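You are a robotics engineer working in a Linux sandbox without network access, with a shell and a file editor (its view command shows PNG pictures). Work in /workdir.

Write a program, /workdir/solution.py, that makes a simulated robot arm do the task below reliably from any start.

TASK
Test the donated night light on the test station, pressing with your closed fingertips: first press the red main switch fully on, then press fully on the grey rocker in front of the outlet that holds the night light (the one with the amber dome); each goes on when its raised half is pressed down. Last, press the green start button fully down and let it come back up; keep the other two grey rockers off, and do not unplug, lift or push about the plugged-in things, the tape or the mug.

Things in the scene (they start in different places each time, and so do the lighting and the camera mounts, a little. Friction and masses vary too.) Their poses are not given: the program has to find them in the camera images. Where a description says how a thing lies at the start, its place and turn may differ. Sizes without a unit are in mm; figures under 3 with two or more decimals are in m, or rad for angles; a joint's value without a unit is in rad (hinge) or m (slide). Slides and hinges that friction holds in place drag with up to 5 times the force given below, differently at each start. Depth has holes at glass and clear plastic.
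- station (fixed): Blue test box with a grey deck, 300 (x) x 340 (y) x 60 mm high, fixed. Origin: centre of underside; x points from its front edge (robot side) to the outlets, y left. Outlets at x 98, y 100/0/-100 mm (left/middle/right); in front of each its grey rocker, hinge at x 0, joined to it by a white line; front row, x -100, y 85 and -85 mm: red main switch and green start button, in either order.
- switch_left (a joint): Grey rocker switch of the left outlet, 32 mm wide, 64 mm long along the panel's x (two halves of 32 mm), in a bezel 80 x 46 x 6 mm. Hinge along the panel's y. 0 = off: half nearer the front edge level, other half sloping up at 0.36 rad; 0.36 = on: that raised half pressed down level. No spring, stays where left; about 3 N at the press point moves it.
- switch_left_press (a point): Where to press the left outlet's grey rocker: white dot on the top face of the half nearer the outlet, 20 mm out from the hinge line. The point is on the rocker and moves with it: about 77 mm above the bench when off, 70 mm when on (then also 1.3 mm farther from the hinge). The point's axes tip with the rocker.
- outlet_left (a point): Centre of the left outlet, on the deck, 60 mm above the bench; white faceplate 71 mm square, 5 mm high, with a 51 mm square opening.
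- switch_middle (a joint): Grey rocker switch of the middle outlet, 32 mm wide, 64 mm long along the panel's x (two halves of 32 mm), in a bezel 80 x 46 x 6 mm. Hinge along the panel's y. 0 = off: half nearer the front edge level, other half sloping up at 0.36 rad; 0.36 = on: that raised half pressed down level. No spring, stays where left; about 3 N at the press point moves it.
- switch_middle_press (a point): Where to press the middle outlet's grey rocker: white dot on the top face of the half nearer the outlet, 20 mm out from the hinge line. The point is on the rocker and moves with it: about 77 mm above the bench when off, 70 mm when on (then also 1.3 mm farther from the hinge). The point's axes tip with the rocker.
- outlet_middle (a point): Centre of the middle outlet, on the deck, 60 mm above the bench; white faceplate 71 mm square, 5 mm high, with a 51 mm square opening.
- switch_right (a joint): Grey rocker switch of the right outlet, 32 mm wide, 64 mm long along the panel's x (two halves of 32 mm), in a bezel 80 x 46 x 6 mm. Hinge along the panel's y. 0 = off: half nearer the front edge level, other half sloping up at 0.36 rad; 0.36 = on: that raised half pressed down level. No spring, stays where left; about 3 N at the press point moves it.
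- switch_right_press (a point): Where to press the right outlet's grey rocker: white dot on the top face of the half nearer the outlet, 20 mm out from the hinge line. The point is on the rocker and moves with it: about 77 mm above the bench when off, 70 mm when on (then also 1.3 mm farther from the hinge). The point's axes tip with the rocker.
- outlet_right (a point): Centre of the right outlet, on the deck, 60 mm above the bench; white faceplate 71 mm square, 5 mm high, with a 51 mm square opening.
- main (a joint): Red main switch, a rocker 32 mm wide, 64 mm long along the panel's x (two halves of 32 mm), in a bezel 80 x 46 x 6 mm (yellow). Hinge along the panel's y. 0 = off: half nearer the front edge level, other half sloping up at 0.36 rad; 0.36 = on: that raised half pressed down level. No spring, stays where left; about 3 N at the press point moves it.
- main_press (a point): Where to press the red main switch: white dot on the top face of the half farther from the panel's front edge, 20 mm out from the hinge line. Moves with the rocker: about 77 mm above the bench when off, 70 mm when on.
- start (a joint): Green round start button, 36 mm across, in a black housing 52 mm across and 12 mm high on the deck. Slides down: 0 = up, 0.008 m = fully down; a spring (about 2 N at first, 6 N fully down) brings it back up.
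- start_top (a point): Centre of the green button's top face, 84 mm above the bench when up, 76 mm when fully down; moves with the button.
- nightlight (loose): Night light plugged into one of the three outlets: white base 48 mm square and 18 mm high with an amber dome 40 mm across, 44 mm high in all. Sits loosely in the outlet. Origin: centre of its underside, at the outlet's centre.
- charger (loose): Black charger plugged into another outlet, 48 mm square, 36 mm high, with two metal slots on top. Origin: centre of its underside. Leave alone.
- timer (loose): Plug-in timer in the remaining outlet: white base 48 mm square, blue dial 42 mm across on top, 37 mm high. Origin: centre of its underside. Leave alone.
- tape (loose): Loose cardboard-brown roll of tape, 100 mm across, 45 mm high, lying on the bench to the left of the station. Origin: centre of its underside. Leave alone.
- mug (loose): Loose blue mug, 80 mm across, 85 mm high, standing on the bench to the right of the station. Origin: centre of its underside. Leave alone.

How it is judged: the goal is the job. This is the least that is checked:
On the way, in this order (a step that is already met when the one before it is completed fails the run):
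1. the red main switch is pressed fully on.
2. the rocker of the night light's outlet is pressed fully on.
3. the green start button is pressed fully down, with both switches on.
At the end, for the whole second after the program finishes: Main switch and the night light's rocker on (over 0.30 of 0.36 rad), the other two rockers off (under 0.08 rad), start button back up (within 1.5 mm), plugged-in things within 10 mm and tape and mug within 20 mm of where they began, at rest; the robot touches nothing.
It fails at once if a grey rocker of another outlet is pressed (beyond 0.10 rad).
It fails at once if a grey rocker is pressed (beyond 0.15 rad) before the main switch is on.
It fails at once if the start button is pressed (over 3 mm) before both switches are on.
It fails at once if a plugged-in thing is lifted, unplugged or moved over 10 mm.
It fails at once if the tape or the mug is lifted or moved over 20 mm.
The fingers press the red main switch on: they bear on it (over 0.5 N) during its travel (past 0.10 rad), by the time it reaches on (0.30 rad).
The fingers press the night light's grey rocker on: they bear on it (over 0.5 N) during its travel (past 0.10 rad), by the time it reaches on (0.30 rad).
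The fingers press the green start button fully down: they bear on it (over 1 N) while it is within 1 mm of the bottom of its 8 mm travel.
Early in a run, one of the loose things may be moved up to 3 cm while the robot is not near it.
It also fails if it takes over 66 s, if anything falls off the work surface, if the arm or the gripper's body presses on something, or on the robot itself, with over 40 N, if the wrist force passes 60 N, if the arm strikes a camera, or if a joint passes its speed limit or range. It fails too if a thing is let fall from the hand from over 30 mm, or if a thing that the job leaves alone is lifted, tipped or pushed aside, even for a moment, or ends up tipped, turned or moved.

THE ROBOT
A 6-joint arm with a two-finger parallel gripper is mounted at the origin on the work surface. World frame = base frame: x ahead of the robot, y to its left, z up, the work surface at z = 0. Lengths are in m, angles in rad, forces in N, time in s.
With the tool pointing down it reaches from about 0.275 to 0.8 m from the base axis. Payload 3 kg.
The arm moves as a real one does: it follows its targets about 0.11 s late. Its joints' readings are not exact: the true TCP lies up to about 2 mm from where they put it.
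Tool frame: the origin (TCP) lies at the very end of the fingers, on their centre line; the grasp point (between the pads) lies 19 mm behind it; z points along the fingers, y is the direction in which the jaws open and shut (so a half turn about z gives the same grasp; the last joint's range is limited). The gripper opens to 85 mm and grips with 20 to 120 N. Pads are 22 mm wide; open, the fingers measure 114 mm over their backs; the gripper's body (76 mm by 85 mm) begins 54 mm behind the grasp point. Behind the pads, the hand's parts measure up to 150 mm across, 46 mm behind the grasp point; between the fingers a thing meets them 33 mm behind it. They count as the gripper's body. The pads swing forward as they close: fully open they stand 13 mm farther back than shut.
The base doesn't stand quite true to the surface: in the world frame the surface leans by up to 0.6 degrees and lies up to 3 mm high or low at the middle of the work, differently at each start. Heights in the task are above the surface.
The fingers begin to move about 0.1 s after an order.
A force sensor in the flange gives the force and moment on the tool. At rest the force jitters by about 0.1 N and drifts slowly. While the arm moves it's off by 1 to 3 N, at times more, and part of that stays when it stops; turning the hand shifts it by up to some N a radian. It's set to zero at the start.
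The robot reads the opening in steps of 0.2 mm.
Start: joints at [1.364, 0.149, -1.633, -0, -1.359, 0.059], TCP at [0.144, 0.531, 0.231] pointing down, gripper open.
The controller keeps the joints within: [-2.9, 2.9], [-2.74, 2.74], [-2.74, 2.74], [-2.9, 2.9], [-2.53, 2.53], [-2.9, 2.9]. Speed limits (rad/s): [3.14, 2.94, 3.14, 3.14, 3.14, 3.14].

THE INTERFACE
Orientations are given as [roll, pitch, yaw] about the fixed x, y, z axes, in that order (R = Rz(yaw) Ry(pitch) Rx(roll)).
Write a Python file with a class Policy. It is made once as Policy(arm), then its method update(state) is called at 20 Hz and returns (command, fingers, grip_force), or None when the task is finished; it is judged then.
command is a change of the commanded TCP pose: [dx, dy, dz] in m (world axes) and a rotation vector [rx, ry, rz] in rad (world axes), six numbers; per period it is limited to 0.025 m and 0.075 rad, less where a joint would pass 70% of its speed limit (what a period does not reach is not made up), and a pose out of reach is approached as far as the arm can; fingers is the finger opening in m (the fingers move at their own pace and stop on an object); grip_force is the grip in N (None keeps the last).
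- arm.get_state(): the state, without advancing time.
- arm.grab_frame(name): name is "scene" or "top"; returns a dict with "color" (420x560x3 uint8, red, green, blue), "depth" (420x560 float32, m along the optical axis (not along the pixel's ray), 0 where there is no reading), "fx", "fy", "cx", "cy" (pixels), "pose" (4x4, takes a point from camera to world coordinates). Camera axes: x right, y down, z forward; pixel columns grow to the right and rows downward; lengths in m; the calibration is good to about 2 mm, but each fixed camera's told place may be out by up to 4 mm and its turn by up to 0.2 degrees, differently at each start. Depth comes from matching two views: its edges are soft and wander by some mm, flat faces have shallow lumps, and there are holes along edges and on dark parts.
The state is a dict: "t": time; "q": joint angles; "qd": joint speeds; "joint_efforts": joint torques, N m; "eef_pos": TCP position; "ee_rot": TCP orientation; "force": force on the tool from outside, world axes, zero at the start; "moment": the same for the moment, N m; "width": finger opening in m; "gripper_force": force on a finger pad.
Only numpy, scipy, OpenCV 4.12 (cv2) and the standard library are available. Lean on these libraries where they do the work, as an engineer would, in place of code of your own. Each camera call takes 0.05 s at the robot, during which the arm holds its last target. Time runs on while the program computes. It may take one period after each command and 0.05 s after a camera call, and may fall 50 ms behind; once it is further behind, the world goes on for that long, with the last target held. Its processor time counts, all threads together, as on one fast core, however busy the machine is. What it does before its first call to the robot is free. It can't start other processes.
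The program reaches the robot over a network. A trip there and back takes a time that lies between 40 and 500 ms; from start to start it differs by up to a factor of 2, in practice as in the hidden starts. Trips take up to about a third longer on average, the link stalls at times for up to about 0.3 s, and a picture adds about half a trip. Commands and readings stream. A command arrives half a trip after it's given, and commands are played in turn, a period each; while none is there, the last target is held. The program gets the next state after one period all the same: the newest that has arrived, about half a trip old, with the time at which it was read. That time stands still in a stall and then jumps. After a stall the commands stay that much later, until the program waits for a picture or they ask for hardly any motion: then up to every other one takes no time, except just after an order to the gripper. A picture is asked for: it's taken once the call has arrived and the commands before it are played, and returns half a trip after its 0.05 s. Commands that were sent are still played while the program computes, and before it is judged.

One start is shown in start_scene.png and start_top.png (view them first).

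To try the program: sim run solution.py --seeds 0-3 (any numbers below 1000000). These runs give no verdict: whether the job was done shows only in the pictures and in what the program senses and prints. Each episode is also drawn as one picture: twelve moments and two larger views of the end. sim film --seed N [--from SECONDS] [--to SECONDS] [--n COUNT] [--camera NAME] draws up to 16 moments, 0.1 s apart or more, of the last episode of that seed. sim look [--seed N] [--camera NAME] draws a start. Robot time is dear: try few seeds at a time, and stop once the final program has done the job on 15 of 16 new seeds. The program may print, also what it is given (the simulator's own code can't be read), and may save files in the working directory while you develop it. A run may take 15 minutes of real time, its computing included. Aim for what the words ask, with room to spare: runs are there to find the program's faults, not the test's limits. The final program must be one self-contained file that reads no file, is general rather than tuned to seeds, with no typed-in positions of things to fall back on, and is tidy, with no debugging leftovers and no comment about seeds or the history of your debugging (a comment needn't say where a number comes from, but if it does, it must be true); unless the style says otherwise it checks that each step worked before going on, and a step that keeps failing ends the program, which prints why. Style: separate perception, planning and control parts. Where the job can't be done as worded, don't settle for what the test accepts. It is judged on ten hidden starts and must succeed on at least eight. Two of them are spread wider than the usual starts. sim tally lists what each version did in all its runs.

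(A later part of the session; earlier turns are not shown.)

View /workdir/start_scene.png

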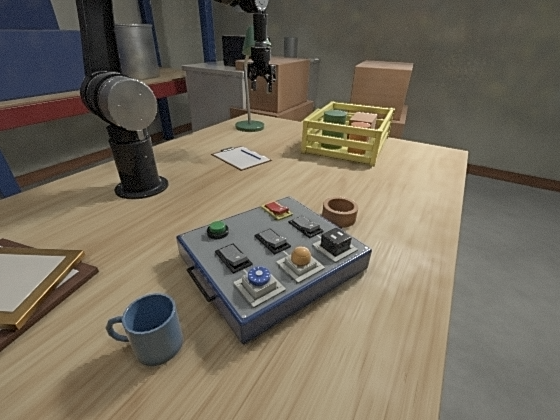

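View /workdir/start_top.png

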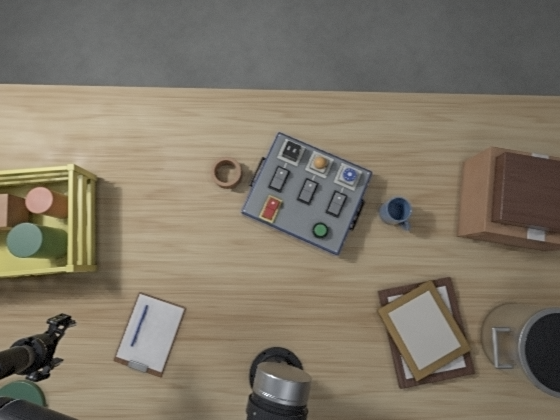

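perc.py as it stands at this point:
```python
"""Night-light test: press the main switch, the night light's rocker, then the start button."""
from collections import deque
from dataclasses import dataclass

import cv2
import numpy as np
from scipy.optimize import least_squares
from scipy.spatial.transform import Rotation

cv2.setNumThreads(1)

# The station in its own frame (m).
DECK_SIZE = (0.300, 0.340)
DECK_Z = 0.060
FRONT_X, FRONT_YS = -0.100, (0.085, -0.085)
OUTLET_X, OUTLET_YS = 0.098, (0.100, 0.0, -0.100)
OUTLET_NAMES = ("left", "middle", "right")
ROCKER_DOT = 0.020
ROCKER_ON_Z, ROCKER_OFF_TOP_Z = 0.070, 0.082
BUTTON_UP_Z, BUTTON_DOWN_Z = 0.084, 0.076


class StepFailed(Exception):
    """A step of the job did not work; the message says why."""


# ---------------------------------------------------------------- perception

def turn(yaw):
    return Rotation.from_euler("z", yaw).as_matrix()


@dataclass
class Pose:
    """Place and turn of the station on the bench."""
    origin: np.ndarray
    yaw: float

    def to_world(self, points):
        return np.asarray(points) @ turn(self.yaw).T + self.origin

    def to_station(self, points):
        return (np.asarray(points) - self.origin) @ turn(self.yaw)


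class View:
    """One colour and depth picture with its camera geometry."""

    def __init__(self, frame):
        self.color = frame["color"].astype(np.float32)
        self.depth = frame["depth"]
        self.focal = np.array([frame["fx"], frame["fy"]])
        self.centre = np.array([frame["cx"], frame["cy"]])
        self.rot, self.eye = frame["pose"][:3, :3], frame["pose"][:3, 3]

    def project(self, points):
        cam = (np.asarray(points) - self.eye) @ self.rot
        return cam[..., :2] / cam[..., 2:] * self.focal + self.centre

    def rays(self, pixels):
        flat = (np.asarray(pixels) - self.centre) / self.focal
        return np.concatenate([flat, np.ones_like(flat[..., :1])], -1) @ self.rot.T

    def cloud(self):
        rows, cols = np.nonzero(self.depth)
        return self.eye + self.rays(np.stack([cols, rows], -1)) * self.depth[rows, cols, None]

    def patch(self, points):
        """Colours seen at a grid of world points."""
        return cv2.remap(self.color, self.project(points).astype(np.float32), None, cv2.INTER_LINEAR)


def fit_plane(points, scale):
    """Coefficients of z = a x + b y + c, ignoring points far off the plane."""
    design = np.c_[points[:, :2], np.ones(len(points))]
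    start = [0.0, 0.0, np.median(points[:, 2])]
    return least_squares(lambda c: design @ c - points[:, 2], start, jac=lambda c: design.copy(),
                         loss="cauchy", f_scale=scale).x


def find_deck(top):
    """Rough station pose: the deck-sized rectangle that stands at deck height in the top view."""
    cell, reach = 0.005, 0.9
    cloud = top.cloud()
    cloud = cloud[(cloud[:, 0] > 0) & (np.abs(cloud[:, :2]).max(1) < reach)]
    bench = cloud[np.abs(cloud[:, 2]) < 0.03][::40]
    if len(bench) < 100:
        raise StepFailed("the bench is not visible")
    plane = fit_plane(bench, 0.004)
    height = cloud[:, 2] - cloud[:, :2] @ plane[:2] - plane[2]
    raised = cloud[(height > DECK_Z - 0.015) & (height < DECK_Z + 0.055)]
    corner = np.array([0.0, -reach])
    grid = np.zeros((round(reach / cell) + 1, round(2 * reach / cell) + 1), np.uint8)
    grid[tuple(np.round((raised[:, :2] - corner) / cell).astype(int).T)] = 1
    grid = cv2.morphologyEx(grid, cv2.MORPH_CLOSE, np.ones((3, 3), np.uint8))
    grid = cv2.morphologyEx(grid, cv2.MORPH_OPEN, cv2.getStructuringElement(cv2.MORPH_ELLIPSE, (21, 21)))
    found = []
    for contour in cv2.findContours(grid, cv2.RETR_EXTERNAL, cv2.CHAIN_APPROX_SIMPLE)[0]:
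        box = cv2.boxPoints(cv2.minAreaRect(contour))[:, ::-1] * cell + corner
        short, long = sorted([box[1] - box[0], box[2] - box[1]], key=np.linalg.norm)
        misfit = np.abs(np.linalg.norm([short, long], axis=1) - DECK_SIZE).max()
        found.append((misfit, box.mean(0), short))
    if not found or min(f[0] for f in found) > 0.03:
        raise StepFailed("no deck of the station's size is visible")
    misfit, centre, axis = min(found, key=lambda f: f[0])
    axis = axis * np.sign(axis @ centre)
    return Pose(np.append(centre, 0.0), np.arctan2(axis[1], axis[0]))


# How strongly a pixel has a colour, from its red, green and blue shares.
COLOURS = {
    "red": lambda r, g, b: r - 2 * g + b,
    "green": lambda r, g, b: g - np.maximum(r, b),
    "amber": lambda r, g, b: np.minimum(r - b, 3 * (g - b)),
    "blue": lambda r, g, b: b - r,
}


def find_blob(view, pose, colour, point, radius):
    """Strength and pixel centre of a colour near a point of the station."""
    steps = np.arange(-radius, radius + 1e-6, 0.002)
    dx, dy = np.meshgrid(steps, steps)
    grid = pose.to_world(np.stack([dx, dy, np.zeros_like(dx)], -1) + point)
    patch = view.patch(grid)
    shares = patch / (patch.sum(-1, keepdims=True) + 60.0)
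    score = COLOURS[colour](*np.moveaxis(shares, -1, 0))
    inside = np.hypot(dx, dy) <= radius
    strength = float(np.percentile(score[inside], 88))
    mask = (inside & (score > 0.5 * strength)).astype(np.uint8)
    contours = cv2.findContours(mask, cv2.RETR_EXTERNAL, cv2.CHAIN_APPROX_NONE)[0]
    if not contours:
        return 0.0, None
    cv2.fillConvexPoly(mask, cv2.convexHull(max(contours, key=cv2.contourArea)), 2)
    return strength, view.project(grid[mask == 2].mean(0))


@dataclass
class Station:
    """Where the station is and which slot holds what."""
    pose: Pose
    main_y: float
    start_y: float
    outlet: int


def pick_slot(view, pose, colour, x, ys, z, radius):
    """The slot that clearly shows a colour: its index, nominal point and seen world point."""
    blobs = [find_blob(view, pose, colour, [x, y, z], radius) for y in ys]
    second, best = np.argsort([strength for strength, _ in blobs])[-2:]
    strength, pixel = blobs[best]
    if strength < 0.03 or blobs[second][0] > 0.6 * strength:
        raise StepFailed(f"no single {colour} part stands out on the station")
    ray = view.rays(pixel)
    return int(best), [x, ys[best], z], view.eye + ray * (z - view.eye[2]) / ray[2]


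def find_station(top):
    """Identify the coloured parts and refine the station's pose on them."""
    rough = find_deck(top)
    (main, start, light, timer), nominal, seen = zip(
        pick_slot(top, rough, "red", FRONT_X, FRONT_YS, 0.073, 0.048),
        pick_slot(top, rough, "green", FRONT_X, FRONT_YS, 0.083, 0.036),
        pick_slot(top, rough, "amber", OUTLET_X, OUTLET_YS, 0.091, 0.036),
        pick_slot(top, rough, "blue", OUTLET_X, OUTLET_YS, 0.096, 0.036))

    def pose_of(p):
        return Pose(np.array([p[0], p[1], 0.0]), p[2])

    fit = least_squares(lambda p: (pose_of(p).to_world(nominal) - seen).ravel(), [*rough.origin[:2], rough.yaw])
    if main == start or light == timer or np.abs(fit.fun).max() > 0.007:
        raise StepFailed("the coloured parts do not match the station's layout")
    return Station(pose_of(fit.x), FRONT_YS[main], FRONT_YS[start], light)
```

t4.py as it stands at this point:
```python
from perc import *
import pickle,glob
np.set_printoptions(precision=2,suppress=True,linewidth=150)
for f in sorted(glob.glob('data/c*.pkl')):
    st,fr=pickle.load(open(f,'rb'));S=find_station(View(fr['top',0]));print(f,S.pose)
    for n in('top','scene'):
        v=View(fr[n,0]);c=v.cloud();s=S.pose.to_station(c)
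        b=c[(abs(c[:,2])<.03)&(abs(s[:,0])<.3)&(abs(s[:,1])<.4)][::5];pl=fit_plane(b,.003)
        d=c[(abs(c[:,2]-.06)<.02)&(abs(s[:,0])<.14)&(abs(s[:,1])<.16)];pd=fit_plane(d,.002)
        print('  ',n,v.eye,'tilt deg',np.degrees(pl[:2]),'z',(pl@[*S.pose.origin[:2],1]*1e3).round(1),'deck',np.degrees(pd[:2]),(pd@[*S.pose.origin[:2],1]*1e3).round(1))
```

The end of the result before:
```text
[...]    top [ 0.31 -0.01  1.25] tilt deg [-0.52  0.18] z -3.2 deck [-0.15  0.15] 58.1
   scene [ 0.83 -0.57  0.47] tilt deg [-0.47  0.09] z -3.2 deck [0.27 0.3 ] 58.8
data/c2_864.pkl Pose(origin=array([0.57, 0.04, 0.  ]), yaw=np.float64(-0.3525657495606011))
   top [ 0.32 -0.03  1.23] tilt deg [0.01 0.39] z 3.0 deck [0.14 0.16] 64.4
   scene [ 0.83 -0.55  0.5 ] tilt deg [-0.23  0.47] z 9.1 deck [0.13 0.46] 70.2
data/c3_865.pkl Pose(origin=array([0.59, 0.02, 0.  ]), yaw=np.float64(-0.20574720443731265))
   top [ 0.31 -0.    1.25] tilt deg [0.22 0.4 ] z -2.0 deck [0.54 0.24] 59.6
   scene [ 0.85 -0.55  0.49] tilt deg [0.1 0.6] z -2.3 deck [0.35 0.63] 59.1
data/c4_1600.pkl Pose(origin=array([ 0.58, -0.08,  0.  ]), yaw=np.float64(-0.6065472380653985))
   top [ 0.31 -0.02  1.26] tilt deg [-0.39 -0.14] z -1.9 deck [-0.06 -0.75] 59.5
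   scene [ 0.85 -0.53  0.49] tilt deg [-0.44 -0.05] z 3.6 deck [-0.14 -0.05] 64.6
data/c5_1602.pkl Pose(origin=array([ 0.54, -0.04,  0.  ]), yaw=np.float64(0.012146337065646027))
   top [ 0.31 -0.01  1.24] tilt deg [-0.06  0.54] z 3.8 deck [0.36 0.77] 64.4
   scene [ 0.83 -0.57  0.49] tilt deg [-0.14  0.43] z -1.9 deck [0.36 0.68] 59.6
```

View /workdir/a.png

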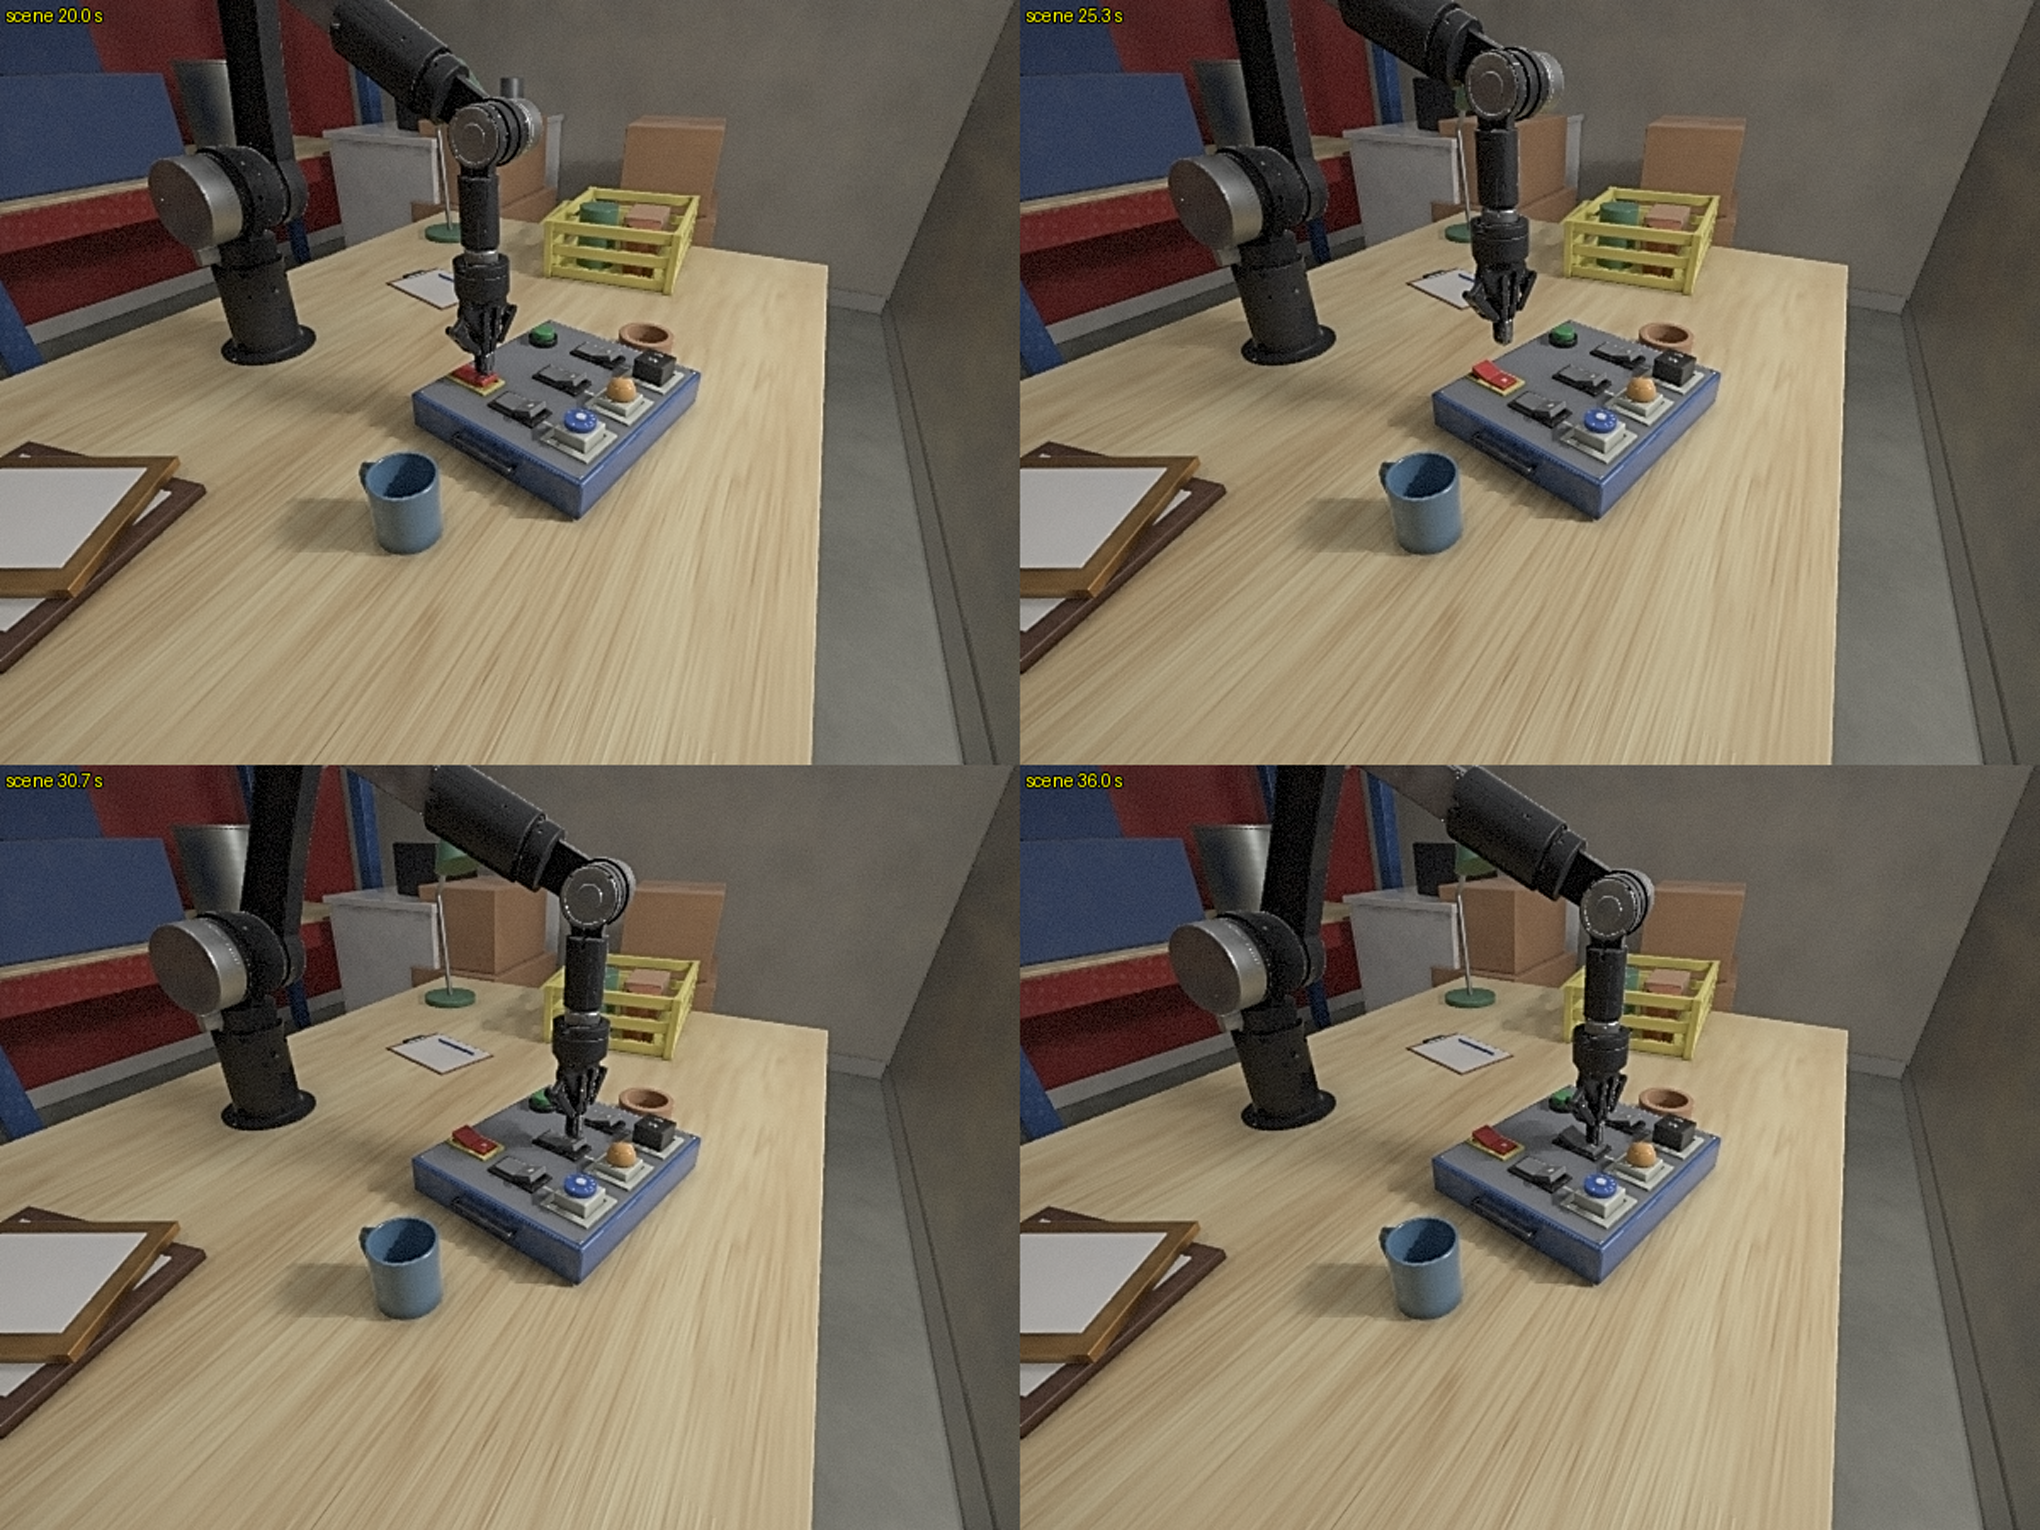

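```bash
cd /workdir; cat > solution.py <<'E'
"""Night-light test: press the main switch, the night light's rocker, then the start button.

Perception finds the station in the camera pictures, planning turns it into three presses, and
control makes them with closed fingertips. A light touch on the bare deck first gives the true
height, so each press can be checked by where it bottoms out as well as by camera.
"""
from dataclasses import dataclass, replace

import cv2
import numpy as np
from scipy.optimize import least_squares
from scipy.spatial.transform import Rotation

cv2.setNumThreads(1)

# The station in its own frame (m).
DECK_SIZE = (0.300, 0.340)
DECK_Z = 0.060
FRONT_X, FRONT_YS = -0.100, (0.085, -0.085)
OUTLET_X, OUTLET_YS = 0.098, (0.100, 0.0, -0.100)
OUTLET_NAMES = ("left", "middle", "right")
BARE_DECK = np.array([FRONT_X, 0.0, DECK_Z])
ROCKER_ON_Z, ROCKER_TRAVEL = 0.070, 0.012
BUTTON_DOWN_Z, BUTTON_TRAVEL = 0.076, 0.008


class StepFailed(Exception):
    """A step of the job did not work; the message says why."""


# ------------------------------------------------------------------ perception

@dataclass(frozen=True)
class Pose:
    """Place and turn of the station, on a bench that leans a little."""
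    origin: np.ndarray
    yaw: float
    lean: Rotation

    @property
    def axes(self):
        return (self.lean * Rotation.from_euler("z", self.yaw)).as_matrix()

    def to_world(self, points):
        return np.asarray(points) @ self.axes.T + self.origin

    def to_station(self, points):
        return (np.asarray(points) - self.origin) @ self.axes

    def shifted(self, dx=0.0, dy=0.0, dz=0.0, dyaw=0.0):
        return Pose(self.origin + [dx, dy, dz], self.yaw + dyaw, self.lean)


class View:
    """One colour and depth picture with its camera geometry."""

    def __init__(self, frame):
        self.color = frame["color"].astype(np.float32)
        self.depth = frame["depth"]
        self.focal = np.array([frame["fx"], frame["fy"]])
        self.centre = np.array([frame["cx"], frame["cy"]])
        self.axes, self.eye = frame["pose"][:3, :3], frame["pose"][:3, 3]

    def project(self, points):
        cam = (np.asarray(points) - self.eye) @ self.axes
        return cam[..., :2] / cam[..., 2:] * self.focal + self.centre

    def cloud(self):
        rows, cols = np.nonzero(self.depth)
        rays = np.c_[(np.c_[cols, rows] - self.centre) / self.focal, np.ones(len(rows))]
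        return self.eye + (rays * self.depth[rows, cols, None]) @ self.axes.T

    def colours_at(self, grid):
        return cv2.remap(self.color, self.project(grid).astype(np.float32), None, cv2.INTER_LINEAR)


@dataclass(frozen=True)
class Part:
    """A coloured part of the station, and the slots in which it may sit."""
    name: str
    tint: tuple     # weights on a pixel's red, green and blue shares; the least row sum is its score
    x: float
    ys: tuple
    z: float        # height of the middle of what shows of it
    radius: float   # of the area searched round a slot

    def point(self, slot):
        return np.array([self.x, self.ys[slot], self.z])


MAIN = Part("red main switch", ((1, -2, 1),), FRONT_X, FRONT_YS, 0.072, 0.048)
START = Part("green start button", ((-1, 1, 0), (0, 1, -1)), FRONT_X, FRONT_YS, 0.080, 0.040)
LIGHT = Part("amber dome", ((1, 0, -1), (0, 3, -3)), OUTLET_X, OUTLET_YS, 0.090, 0.036)
TIMER = Part("blue dial", ((-1, 0, 1),), OUTLET_X, OUTLET_YS, 0.092, 0.036)
MIN_TINT = 0.03


@dataclass(frozen=True)
class Station:
    """The station's pose and the slot in which each coloured part sits."""
    pose: Pose
    slots: dict


def fit_bench(cloud):
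    """Coefficients of the bench plane z = a x + b y + c."""
    points = cloud[np.abs(cloud[:, 2]) < 0.03][::40]
    if len(points) < 100:
        raise StepFailed("the bench is not visible")
    design = np.c_[points[:, :2], np.ones(len(points))]
    return least_squares(lambda c: design @ c - points[:, 2], np.zeros(3), loss="cauchy", f_scale=0.004).x


def find_deck(top):
    """Rough station pose: the deck-sized rectangle that stands at deck height in the top view."""
    cell, extent = 0.005, 1.0
    cloud = top.cloud()
    cloud = cloud[(cloud[:, 0] > 0) & (np.abs(cloud[:, :2]).max(1) < extent)]
    a, b, c = fit_bench(cloud)
    height = cloud @ [-a, -b, 1.0] - c
    raised = cloud[(height > DECK_Z - 0.015) & (height < DECK_Z + 0.055)]

    corner = np.array([0.0, -extent])
    grid = np.zeros((round(extent / cell) + 1, round(2 * extent / cell) + 1), np.uint8)
    grid[tuple(np.round((raised[:, :2] - corner) / cell).astype(int).T)] = 1
    grid = cv2.morphologyEx(grid, cv2.MORPH_CLOSE, np.ones((3, 3), np.uint8))
    # Opening with a disc wider than the tape and the mug cuts them off the deck.
    grid = cv2.morphologyEx(grid, cv2.MORPH_OPEN, cv2.getStructuringElement(cv2.MORPH_ELLIPSE, (23, 23)))

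    decks = []
    for contour in cv2.findContours(grid, cv2.RETR_EXTERNAL, cv2.CHAIN_APPROX_SIMPLE)[0]:
        box = cv2.boxPoints(cv2.minAreaRect(contour))[:, ::-1] * cell + corner
        sides = sorted([box[1] - box[0], box[2] - box[1]], key=np.linalg.norm)
        misfit = np.abs(np.linalg.norm(sides, axis=1) - DECK_SIZE).max()
        if misfit < 0.03:
            decks.append((misfit, box.mean(0), sides[0]))
    if not decks:
        raise StepFailed("no deck of the station's size is visible")
    _, centre, x_axis = min(decks, key=lambda deck: deck[0])
    x_axis = x_axis * np.sign(x_axis @ centre)
    return Pose(np.append(centre, 0.0), np.arctan2(x_axis[1], x_axis[0]), Rotation.from_rotvec([b, -a, 0.0]))


def find_blob(view, pose, part, slot):
    """How strongly a part's colour shows at a slot, and its centre pixel (None if it is too faint)."""
    steps = np.arange(-part.radius, part.radius + 1e-6, 0.002)
    dx, dy = np.meshgrid(steps, steps)
    grid = pose.to_world(np.stack([dx, dy, np.zeros_like(dx)], -1) + part.point(slot))
    colours = view.colours_at(grid)
    shares = colours / (colours.sum(-1, keepdims=True) + 60.0)  # the offset damps noise in dark pixels
    score = (shares @ np.transpose(part.tint)).min(-1)
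    inside = np.hypot(dx, dy) <= part.radius
    strength = np.percentile(score[inside], 88)
    if strength < MIN_TINT:
        return strength, None
    mask = (inside & (score > strength / 2)).astype(np.uint8)
    outline = max(cv2.findContours(mask, cv2.RETR_EXTERNAL, cv2.CHAIN_APPROX_NONE)[0], key=cv2.contourArea)
    blob = cv2.fillConvexPoly(np.zeros_like(mask), cv2.convexHull(outline), 1)
    return strength, view.project(grid[blob > 0].mean(0))


def find_part(view, pose, part):
    """The one slot that clearly shows a part's colour, and the part's centre pixel."""
    strengths, pixels = zip(*(find_blob(view, pose, part, slot) for slot in range(len(part.ys))))
    second, best = np.argsort(strengths)[-2:]
    if pixels[best] is None or strengths[second] > 0.6 * strengths[best]:
        raise StepFailed(f"cannot tell where the {part.name} is")
    return int(best), pixels[best]


def find_station(top):
    """Identify the coloured parts in the top view and fit the station's pose to them."""
    rough = find_deck(top)
    parts = (MAIN, START, LIGHT, TIMER)
    slots, pixels = zip(*(find_part(top, rough, part) for part in parts))
    points = [part.point(slot) for part, slot in zip(parts, slots)]

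    def moved(p):
        return rough.shifted(dx=p[0], dy=p[1], dyaw=p[2])

    fit = least_squares(lambda p: (top.project(moved(p).to_world(points)) - pixels).ravel(), np.zeros(3))
    if slots[0] == slots[1] or slots[2] == slots[3] or np.abs(fit.fun).max() > 2.5:
        raise StepFailed("the coloured parts do not match the station's layout")
    return Station(moved(fit.x), dict(zip(parts, slots)))


def blend_views(station, views):
    """Move the station to where the cameras agree best, which averages out their mounting errors."""
    sightings = []
    for view in views:
        seen = []
        for part in (MAIN, START):
            slot = station.slots[part]
            point = station.pose.to_world(part.point(slot))
            pixel = find_blob(view, station.pose, part, slot)[1]
            if pixel is not None and np.linalg.norm(pixel - view.project(point)) < 7:
                seen.append((point, pixel))
        if seen:
            sightings.append((view, *map(np.array, zip(*seen))))
    if not sightings:
        return station

    def errors(shift):
        return np.concatenate([(view.project(points + [*shift, 0.0]) - pixels).mean(0)
                               for view, points, pixels in sightings])

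    return replace(station, pose=station.pose.shifted(*least_squares(errors, np.zeros(2)).x))


def relief(view, pose, spot, reference):
    """How much higher one spot of the station looks than another; NaN if depth is missing there."""
    cloud = pose.to_station(view.cloud())
    cloud = cloud[np.abs(cloud[:, 2] - ROCKER_ON_Z) < 0.03]
    patches = [cloud[np.abs(cloud[:, :2] - centre).max(1) < 0.014, 2] for centre in (spot, reference)]
    if min(map(len, patches)) < 12:
        return np.nan
    return patches[0].mean() - patches[1].mean()


# -------------------------------------------------------------------- planning

HOVER_Z = 0.135         # fingertips clear the plugged-in things and the mug
PARK_Z = 0.200
ROCKER_AIM = 0.025      # from the hinge: the pads cover the dot and stay well off the other half
ROCKER_FORCE = 20.0     # more than the stiffest rocker's drag
BUTTON_FORCE = 14.0     # more than the button's spring
RETRY_SHIFTS = (0.0, 0.007, -0.007)


@dataclass(frozen=True)
class Press:
    """One press, in the station's frame."""
    name: str
    bottom: np.ndarray  # fingertip position with the control fully down
    travel: float
    force: float        # felt only once the control is on its end stop
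    watch: tuple        # two spots whose relief shows the control's state
    latches: bool       # stays down after the press


def rocker_press(name, hinge_x, y):
    halves = ((hinge_x + 0.018, y), (hinge_x - 0.018, y))
    bottom = np.array([hinge_x + ROCKER_AIM, y, ROCKER_ON_Z])
    return Press(name, bottom, ROCKER_TRAVEL, ROCKER_FORCE, halves, latches=True)


def plan_presses(station):
    """The three presses, in the order of the test."""
    outlet = station.slots[LIGHT]
    button = np.array([FRONT_X, FRONT_YS[station.slots[START]], BUTTON_DOWN_Z])
    return [rocker_press(MAIN.name, FRONT_X, FRONT_YS[station.slots[MAIN]]),
            rocker_press(f"{OUTLET_NAMES[outlet]} grey rocker", 0.0, OUTLET_YS[outlet]),
            Press(START.name, button, BUTTON_TRAVEL, BUTTON_FORCE, (button[:2], BARE_DECK[:2]), latches=False)]


def tool_attitude(pose):
    """Fingers down with the jaws across the panel, so the hand is narrow toward the outlets."""
    return Rotation.from_euler("xyz", [np.pi, 0.0, pose.yaw])


def at_height(point, z):
    return np.array([point[0], point[1], z])


def arc_path(start, goal, fractions):
    """Points from start to goal, swinging round the robot's base rather than cutting past it."""
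    first, last = (np.array([np.hypot(p[0], p[1]), np.arctan2(p[1], p[0]), p[2]]) for p in (start, goal))
    radius, angle, z = (first + np.outer(fractions, last - first)).T
    return np.c_[radius * np.cos(angle), radius * np.sin(angle), z]


# --------------------------------------------------------------------- control

PERIOD = 0.05
GRIP_FORCE = 60.0
TRAVEL_SPEED, TURN_SPEED = 0.20, 0.8
APPROACH_SPEED = 0.08
PROBE_SPEED, STROKE_SPEED, SEAT_SPEED = 0.003, 0.005, 0.0015
MAX_LEAD = 0.004        # of the target below the fingertips: bounds the force when readings are late
TOUCH_FORCE = 4.0
DECK_UNCERTAINTY = 0.010
BOTTOM_TOLERANCE = 0.002
RELIEF_CHANGE = 0.004   # a control whose relief fell by more than this is down
LAST_ATTEMPT_TIME = 56.0


class Motion:
    """Arm motions as generators that yield one command per period."""

    def __init__(self, state):
        self.state = state
        self.target = np.array(state["eef_pos"], float)
        self.attitude = Rotation.from_euler("xyz", state["ee_rot"])

    @property
    def tip(self):
        return np.asarray(self.state["eef_pos"])

    def step(self, point, turn=(0.0, 0.0, 0.0)):
        command = np.r_[point - self.target, turn]
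        self.target = point
        return command

    def move(self, goal, speed=TRAVEL_SPEED, attitude=None):
        turn = np.zeros(3)
        if attitude is not None:
            turn, self.attitude = (attitude * self.attitude.inv()).as_rotvec(), attitude
        duration = 1.5 * max(np.linalg.norm(goal - self.target) / speed, np.linalg.norm(turn) / TURN_SPEED, 0.3)
        fractions = (1 - np.cos(np.linspace(0, np.pi, int(duration / PERIOD) + 1))) / 2
        for point, share in zip(arc_path(self.target, goal, fractions[1:]), np.diff(fractions)):
            yield self.step(point, turn * share)

    def settle(self):
        """Wait until the arm has arrived at its target; return the vertical force read there."""
        forces = []
        for _ in range(int(3.0 / PERIOD)):
            yield self.step(self.target)
            if np.linalg.norm(self.tip - self.target) < 0.002:
                forces.append(self.state["force"][2])
            if len(forces) == 6:
                return np.mean(forces[2:])
        raise StepFailed("the arm did not arrive at its target")

    def descend(self, floor, speed, force_limit):
        """Go straight down until the force reading reaches a limit (True) or the target the floor (False)."""
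        patience = (self.target[2] - floor) / speed + 2.0
        for _ in range(int(patience / PERIOD)):
            if self.state["force"][2] >= force_limit:
                return True
            if self.target[2] <= floor:
                break
            z = max(self.target[2] - speed * PERIOD, self.tip[2] - MAX_LEAD, floor)
            yield self.step(at_height(self.target, min(z, self.target[2])))
        return False

    def approach(self, point):
        """Come to rest at a point from above; return the unloaded force reading."""
        yield from self.move(at_height(point, HOVER_Z))
        yield from self.move(point, APPROACH_SPEED)
        return (yield from self.settle())

    def rise(self, z):
        yield from self.move(at_height(self.target, z), APPROACH_SPEED)


class Job:
    """The test sequence: every step is checked, and tried again if it did not work."""

    def __init__(self, arm, motion):
        self.arm, self.motion = arm, motion

    def run(self):
        try:
            station, top, scene = self.survey()
            above = station.pose.to_world(at_height(BARE_DECK, PARK_Z))
            yield from self.motion.move(above, attitude=tool_attitude(station.pose))
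            pose = yield from self.touch_deck(station.pose)
            station = blend_views(replace(station, pose=pose), (top, scene))
            for press in plan_presses(station):
                yield from self.operate(station.pose, press, scene)
            print("Done: main switch on, night light's rocker on, start button pressed and released.")
        except StepFailed as reason:
            print(f"Stopped: {reason}.")
        yield from self.motion.rise(max(PARK_Z, self.motion.target[2]))

    def look(self, camera):
        return View(self.arm.grab_frame(camera))

    def survey(self):
        for _ in range(4):
            top = self.look("top")
            try:
                return find_station(top), top, self.look("scene")
            except StepFailed as reason:
                fault = reason
        raise fault

    def touch_deck(self, pose):
        """Feel the height of the bare deck; return the pose corrected to it."""
        motion = self.motion
        spot = pose.to_world(BARE_DECK)
        unloaded = yield from motion.approach(spot + [0.0, 0.0, DECK_UNCERTAINTY])
        floor = spot[2] - DECK_UNCERTAINTY - MAX_LEAD
        if not (yield from motion.descend(floor, PROBE_SPEED, unloaded + TOUCH_FORCE)):
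            raise StepFailed("the deck is not where the camera showed it")
        pose = pose.shifted(dz=motion.tip[2] - spot[2])
        yield from motion.rise(HOVER_Z)
        return pose

    def stroke(self, press, bottom):
        """Press down to the end stop and withdraw; return the stop's height error, None if none was felt."""
        motion = self.motion
        unloaded = yield from motion.approach(bottom + [0.0, 0.0, press.travel + 0.003])
        limit = unloaded + press.force
        yield from motion.descend(bottom[2], STROKE_SPEED, limit)
        stopped = yield from motion.descend(bottom[2] - BOTTOM_TOLERANCE - MAX_LEAD, SEAT_SPEED, limit)
        error = motion.tip[2] - bottom[2] if stopped else None
        yield from motion.rise(HOVER_Z)
        yield from motion.settle()
        return error

    def operate(self, pose, press, untouched):
        """Make one press; `untouched` is the scene view from before any press."""
        before = relief(untouched, pose, *press.watch)
        for shift in RETRY_SHIFTS:
            if self.motion.state["t"] > LAST_ATTEMPT_TIME:
                raise StepFailed(f"no time is left to press the {press.name}")
            error = yield from self.stroke(press, pose.to_world(press.bottom + [shift, 0.0, 0.0]))
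            fall = before - relief(self.look("scene"), pose, *press.watch)
            if error is None:
                fault = "no end stop was felt"
            elif abs(error) > BOTTOM_TOLERANCE:
                fault = f"the fingers stopped {error * 1000:+.1f} mm from its fully pressed height"
            elif np.isfinite(fall) and (fall > RELIEF_CHANGE) != press.latches:
                fault = "it still looks off" if press.latches else "it has not come back up"
            else:
                seen = f"relief fell {fall * 1000:.1f} mm" if np.isfinite(fall) else "no depth to confirm it"
                print(f"Pressed the {press.name}: end stop at {error * 1000:+.1f} mm, {seen}.")
                return
            print(f"Pressing the {press.name} did not work: {fault}.")
        raise StepFailed(f"the {press.name} failed {len(RETRY_SHIFTS)} times")


class Policy:
    def __init__(self, arm):
        self.arm = arm
        self.motion = self.commands = None

    def update(self, state):
        if self.motion is None:
            self.motion = Motion(state)
            self.commands = Job(self.arm, self.motion).run()
        self.motion.state = state
        command = next(self.commands, None)
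        return None if command is None else (command, 0.0, GRIP_FORCE)
E
cat > t5.py <<'E'
from solution import *
import pickle,glob,time
np.set_printoptions(precision=2,suppress=True,linewidth=150)
for f in sorted(glob.glob('data/c*.pkl')):
  st,fr=pickle.load(open(f,'rb'))
  for k in (0,1):
    t=time.process_time();top,sc=View(fr['top',k]),View(fr['scene',k]);S=find_station(top);B=blend_views(S,(top,sc))
    print(f,S.pose.origin*1e3,round(S.pose.yaw,3),np.degrees(S.pose.lean.as_rotvec()),list(S.slots.values()),S.pose.to_station(B.pose.origin)*1e3,np.array([relief(sc,B.pose,*p.watch) for p in plan_presses(B)])*1e3,round(time.process_time()-t,2))
E
python3 t5.py
cat > dev.py <<'E'

import pickle,os
_P=Policy
class Policy(_P):
    def __init__(s,arm):
        s.log=[];s.fr=[];o=s
        class A:
            def grab_frame(_,n):
                f=arm.grab_frame(n);o.fr.append((n,f));return f
        super().__init__(A())
    def update(s,st):
        r=super().update(st);s.log.append((s.motion.target.copy(),st))
        if r is None:
            pickle.dump((s.log,s.fr),open('data/r%d.pkl'%os.getpid(),'wb'));print('log',os.getpid())
        return r
E
cat solution.py dev.py > logged.py
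```

```text
data/c0_867.pkl [ 550.95 -150.05    0.  ] 0.061 [ 0.03 -0.49  0.  ] [1, 0, 2, 0] [ 2.82 -1.81 -0.02] [ 2.5   2.23 21.15] 0.43
data/c0_867.pkl [ 551.02 -150.29    0.  ] 0.061 [ 0.04 -0.49  0.  ] [1, 0, 2, 0] [ 2.82 -1.66 -0.02] [ 3.01  2.55 21.67] 0.4
data/c1_868.pkl [583.95  57.91   0.  ] -0.215 [0.2  0.56 0.  ] [1, 0, 1, 2] [ 3.8  -1.65  0.04] [ 4.34  1.88 22.52] 0.41
data/c1_868.pkl [584.05  58.04   0.  ] -0.216 [0.18 0.59 0.  ] [1, 0, 1, 2] [ 3.88 -1.99  0.04] [ 4.41  2.52 21.25] 0.35
data/c2_864.pkl [573.94  39.52   0.  ] -0.353 [0.4  0.08 0.  ] [1, 0, 0, 1] [-3.49 -0.41 -0.01] [-0.07  0.84 22.33] 0.34
data/c2_864.pkl [574.12  39.49   0.  ] -0.354 [0.39 0.07 0.  ] [1, 0, 0, 1] [-3.77 -0.51 -0.01] [ 1.47  0.82 24.75] 0.4
data/c3_865.pkl [595.45  15.68   0.  ] -0.207 [ 0.41 -0.16  0.  ] [1, 0, 2, 1] [-1.23 -2.09  0.02] [ 0.9   1.39 17.91] 0.41
data/c3_865.pkl [595.56  15.39   0.  ] -0.206 [ 0.38 -0.19  0.  ] [1, 0, 2, 1] [-1.15 -1.95  0.02] [ 2.35  2.24 17.92] 0.38
data/c4_1600.pkl [578.54 -78.39   0.  ] -0.607 [-0.12  0.48  0.  ] [1, 0, 0, 1] [-1.54  2.33  0.01] [ 2.49  2.61 23.12] 0.36
data/c4_1600.pkl [578.52 -78.31   0.  ] -0.606 [-0.12  0.51  0.  ] [1, 0, 0, 1] [-1.33  2.31  0.01] [ 1.24  2.75 23.21] 0.35
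data/c5_1602.pkl [538.56 -42.77   0.  ] 0.014 [0.53 0.09 0.  ] [0, 1, 1, 0] [ 2.88 -0.83  0.01] [ 2.66  1.91 22.15] 0.35
data/c5_1602.pkl [538.65 -42.99   0.  ] 0.013 [0.52 0.1  0.  ] [0, 1, 1, 0] [ 2.98 -0.88  0.01] [ 3.02  2.15 23.33] 0.37
```

```bash
cd /workdir; sim run logged.py --seeds 2-5
cat > an.py <<'E'
import pickle,glob,sys,numpy as np
np.set_printoptions(precision=1,suppress=True,linewidth=150)
for f in sorted(glob.glob('data/r*.pkl')):
    L=pickle.load(open(f,'rb'))[0]
    c=np.array([l[0] for l in L]);z=np.array([l[1]['eef_pos'] for l in L]);F=np.array([l[1]['force'] for l in L])
    low=np.flatnonzero(z[:,2]<.095);s=f
    for g in np.split(low,np.flatnonzero(np.diff(low)>1)+1):
        k=g[np.argmax(F[g,2])];b=np.median(F[g[4:10],2]);d=g[g<k];on=d[(F[d,2]-b<1.3)];zc=z[on[-1],2]
        mid=d[(z[d,2]>z[k,2]+.002)&(z[d,2]<z[k,2]+.005)]
        s+=' | trav %.1f drag %.1f pk %.0f lead %.1f'%((zc-z[k,2])*1e3,np.mean(F[mid,2])-b,F[k,2]-b,(z[k,2]-c[g,2].min())*1e3)
    print(s)
E
python3 an.py
```

```text
seed 2: ran (43.8 s)
  peaks (forces smoothed over 0.04 s; joint_speed as a share of its limit): {'wrist_N': 25.68, 'joint_speed': 0.19}
  printed:
    Pressed the red main switch: end stop at -0.3 mm, relief fell 5.7 mm.
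    Pressed the right grey rocker: end stop at -0.4 mm, relief fell 6.3 mm.
    Pressed the green start button: end stop at -0.2 mm, relief fell 0.8 mm.
    Done: main switch on, night light's rocker on, start button pressed and released.
    log 4700
seed 3: ran (45.41 s)
  peaks (forces smoothed over 0.04 s; joint_speed as a share of its limit): {'wrist_N': 25.19, 'joint_speed': 0.19}
  printed:
    Pressed the red main switch: end stop at -0.4 mm, relief fell 7.3 mm.
    Pressed the right grey rocker: end stop at -0.4 mm, relief fell 8.0 mm.
    Pressed the green start button: end stop at +0.1 mm, relief fell -1.0 mm.
    Done: main switch on, night light's rocker on, start button pressed and released.
    log 4703
seed 4: ran (42.03 s)
  peaks (forces smoothed over 0.04 s; joint_speed as a share of its limit): {'wrist_N': 24.99, 'joint_speed': 0.19}
  printed:
    Pressed the red main switch: end stop at -0.3 mm, relief fell 7.8 mm.
    Pressed the left grey rocker: end stop at +0.1 mm, relief fell 7.2 mm.
    Pressed the green start button: end stop at -0.1 mm, relief fell 2.4 mm.
    Done: main switch on, night light's rocker on, start button pressed and released.
    log 4705
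seed 5: ran (43.04 s)
  peaks (forces smoothed over 0.04 s; joint_speed as a share of its limit): {'wrist_N': 24.92, 'joint_speed': 0.15}
  printed:
    Pressed the red main switch: end stop at -0.3 mm, relief fell 6.8 mm.
    Pressed the middle grey rocker: end stop at -0.1 mm, relief fell 6.6 mm.
    Pressed the green start button: end stop at -0.1 mm, relief fell 1.1 mm.
    Done: main switch on, night light's rocker on, start button pressed and released.
    log 4704
seed 2 drawn, picture: /workdir/pics/film_12_2.png
seed 3 drawn, picture: /workdir/pics/film_12_3.png
seed 4 drawn, picture: /workdir/pics/film_12_4.png
seed 5 drawn, picture: /workdir/pics/film_12_5.png
4 run
data/r4700.pkl | trav 0.1 drag -0.8 pk 18 lead 2.0 | trav 10.9 drag 8.4 pk 25 lead 3.3 | trav 11.5 drag 2.6 pk 24 lead 2.7 | trav 8.3 drag 5.2 pk 18 lead 1.7
data/r4703.pkl | trav 0.2 drag -0.3 pk 19 lead 2.0 | trav 11.4 drag 4.1 pk 24 lead 2.2 | trav 10.8 drag 8.0 pk 22 lead 3.7 | trav 8.3 drag 4.7 pk 19 lead 1.6
data/r4704.pkl | trav 0.3 drag 0.2 pk 23 lead 1.8 | trav 11.5 drag 6.1 pk 26 lead 2.9 | trav 10.9 drag 5.6 pk 25 lead 2.4 | trav 8.1 drag 4.0 pk 18 lead 1.5
data/r4705.pkl | trav 0.2 drag 0.5 pk 13 lead 1.7 | trav 11.3 drag 8.9 pk 25 lead 3.0 | trav 10.6 drag 9.8 pk 23 lead 4.0 | trav 8.2 drag 3.9 pk 14 lead 1.9
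```

View /workdir/pics/film_12_4.png

```bash
cd /workdir; cat > t6.py <<'E'
from solution import *
import pickle,glob
np.set_printoptions(precision=1,suppress=True,linewidth=170)
def rel(view,pose,a,b,w,fn):
    c=pose.to_station(view.cloud());c=c[abs(c[:,2]-.07)<.03]
    p=[c[abs(c[:,:2]-x).max(1)<w,2] for x in(a,b)];return (fn(p[0])-fn(p[1]))*1e3
for f in sorted(glob.glob('data/r*.pkl')):
    L,fr=pickle.load(open(f,'rb'));V=[View(x[1]) for x in fr];S=find_station(V[0]);B=blend_views(S,V[:2]);C=blend_views(S,V[1:2]);print(f)
    for nm,pose,off,w in(('blend',B.pose,.018,.014),('scene',C.pose,.018,.014),('blend',B.pose,.024,.014),('blend',B.pose,.024,.011),('scene',C.pose,.024,.011)):
        out=[]
        for x,y in[(-.1,FRONT_YS[S.slots[MAIN]]),(0,OUTLET_YS[S.slots[LIGHT]]),(0,OUTLET_YS[S.slots[TIMER]])]:
            r=np.array([rel(v,pose,(x+off,y),(x-off,y),w,np.mean) for v in V[1:]]);out.append(r[0]-r[1:])
        r=np.array([rel(v,pose,(-.1,FRONT_YS[S.slots[START]]),(-.1,0),w,np.mean) for v in V[1:]])
        print('  ',nm,off,w,*out,r)
E
python3 t6.py
```

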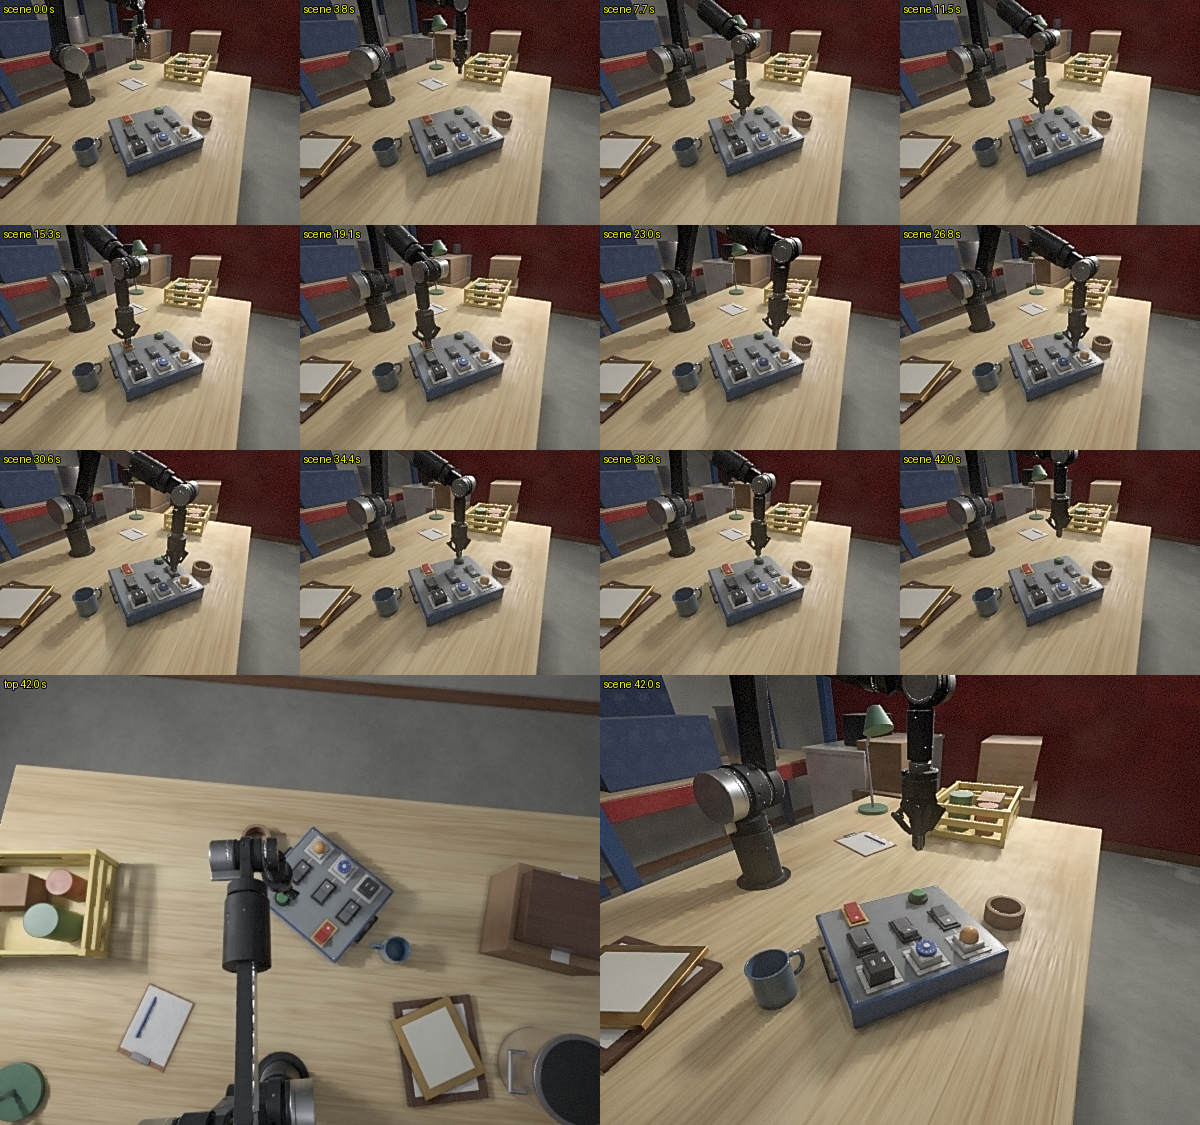

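```text
data/r4700.pkl
   blend 0.018 0.014 [5.5 5.7 5. ] [-1.   6.3  6.4] [ 0.  -0.3 -0.3] [17.9 19.   nan 17.3]
   scene 0.018 0.014 [5.1 5.4 4.6] [-1.1  5.7  6. ] [-0.   0.2 -0.5] [17.2 18.   nan 16.2]
   blend 0.024 0.014 [6.4 6.8 5.9] [-1.   6.5  6.9] [-0.1  0.  -0.5] [17.9 19.   nan 17.3]
   blend 0.024 0.011 [7.3 7.6 7.4] [-1.4  7.6  7.8] [-0.5 -0.3 -0.9] [20.9 20.4  nan 19.3]
   scene 0.024 0.011 [6.4 7.1 6.4] [-1.   6.7  7.1] [-0.5 -0.1 -1.1] [20.4 19.8  nan 18.9]
data/r4703.pkl
   blend 0.018 0.014 [6.9 8.5 7. ] [-0.4  7.5  7.4] [0.9 1.6 0.1] [21.2 21.3  nan 22.1]
   scene 0.018 0.014 [6.6 7.9 6.5] [-0.3  6.6  6.4] [0.3 0.7 0.4] [19.6 18.8  nan 19.6]
   blend 0.024 0.014 [7.6 8.8 7.6] [-0.2  7.9  7.6] [1.1 1.6 0.3] [21.2 21.3  nan 22.1]
   blend 0.024 0.011 [8.8 9.9 9. ] [-0.7  8.9  8.9] [1.8 1.7 0.7] [22.5 22.8  nan 24.1]
   scene 0.024 0.011 [7.9 9.2 7.9] [-0.4  8.1  7.3] [1.4 1.5 0.5] [21.7 21.   nan 22.1]
data/r4704.pkl
   blend 0.018 0.014 [6.5 5.7 5.7] [-0.5  6.2  5.1] [-0.3  0.4 -0.4] [22.1 23.5 21.6 21.3]
   scene 0.018 0.014 [6.1 5.  5.1] [-0.6  4.3  4.5] [-0.4 -0.5 -1. ] [19.3 20.5 18.8 18.5]
   blend 0.024 0.014 [7.  5.9 5.9] [-0.2  6.1  5.5] [ 0.  -0.6 -0.5] [22.1 23.5 21.6 21.3]
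   blend 0.024 0.011 [8.2 8.4 7.7] [-0.7  6.9  6. ] [ 0.3  nan -1.4] [23.9 25.3 23.4 23.1]
   scene 0.024 0.011 [7.5 5.9 6. ] [0.3 5.5 5.2] [-0.5 -1.8 -1.3] [21.7 22.9 21.4 20.6]
data/r4705.pkl
   blend 0.018 0.014 [8.  7.2 8.4] [0.7 7.4 7.7] [-0.1 -0.4 -0.1] [23.1 20.9 21.2 21.6]
   scene 0.018 0.014 [8.4 7.4 9. ] [0.1 8.7 9.1] [-1.4 -0.7 -0.6] [24.1 22.2 23.  23.1]
   blend 0.024 0.014 [9.7 8.9 9.8] [0.5 7.6 8.3] [-0.5 -0.3 -0.2] [23.1 20.9 21.2 21.6]
   blend 0.024 0.011 [10.3  8.9 10.6] [-0.4  9.5  9.5] [-0.9 -0.9  0.1] [24.8 23.1 23.1 23.4]
   scene 0.024 0.011 [11.8 10.1 12. ] [ 0.4 10.2 10.6] [-1.8 -1.5 -0.7] [24.6 23.  23.7 23.6]
numpy/_core/fromnumeric.py:3860: RuntimeWarning: Mean of empty slice.
  return _methods._mean(a, axis=axis, dtype=dtype,
numpy/_core/_methods.py:144: RuntimeWarning: invalid value encountered in scalar divide
  ret = ret.dtype.type(ret / rcount)
```

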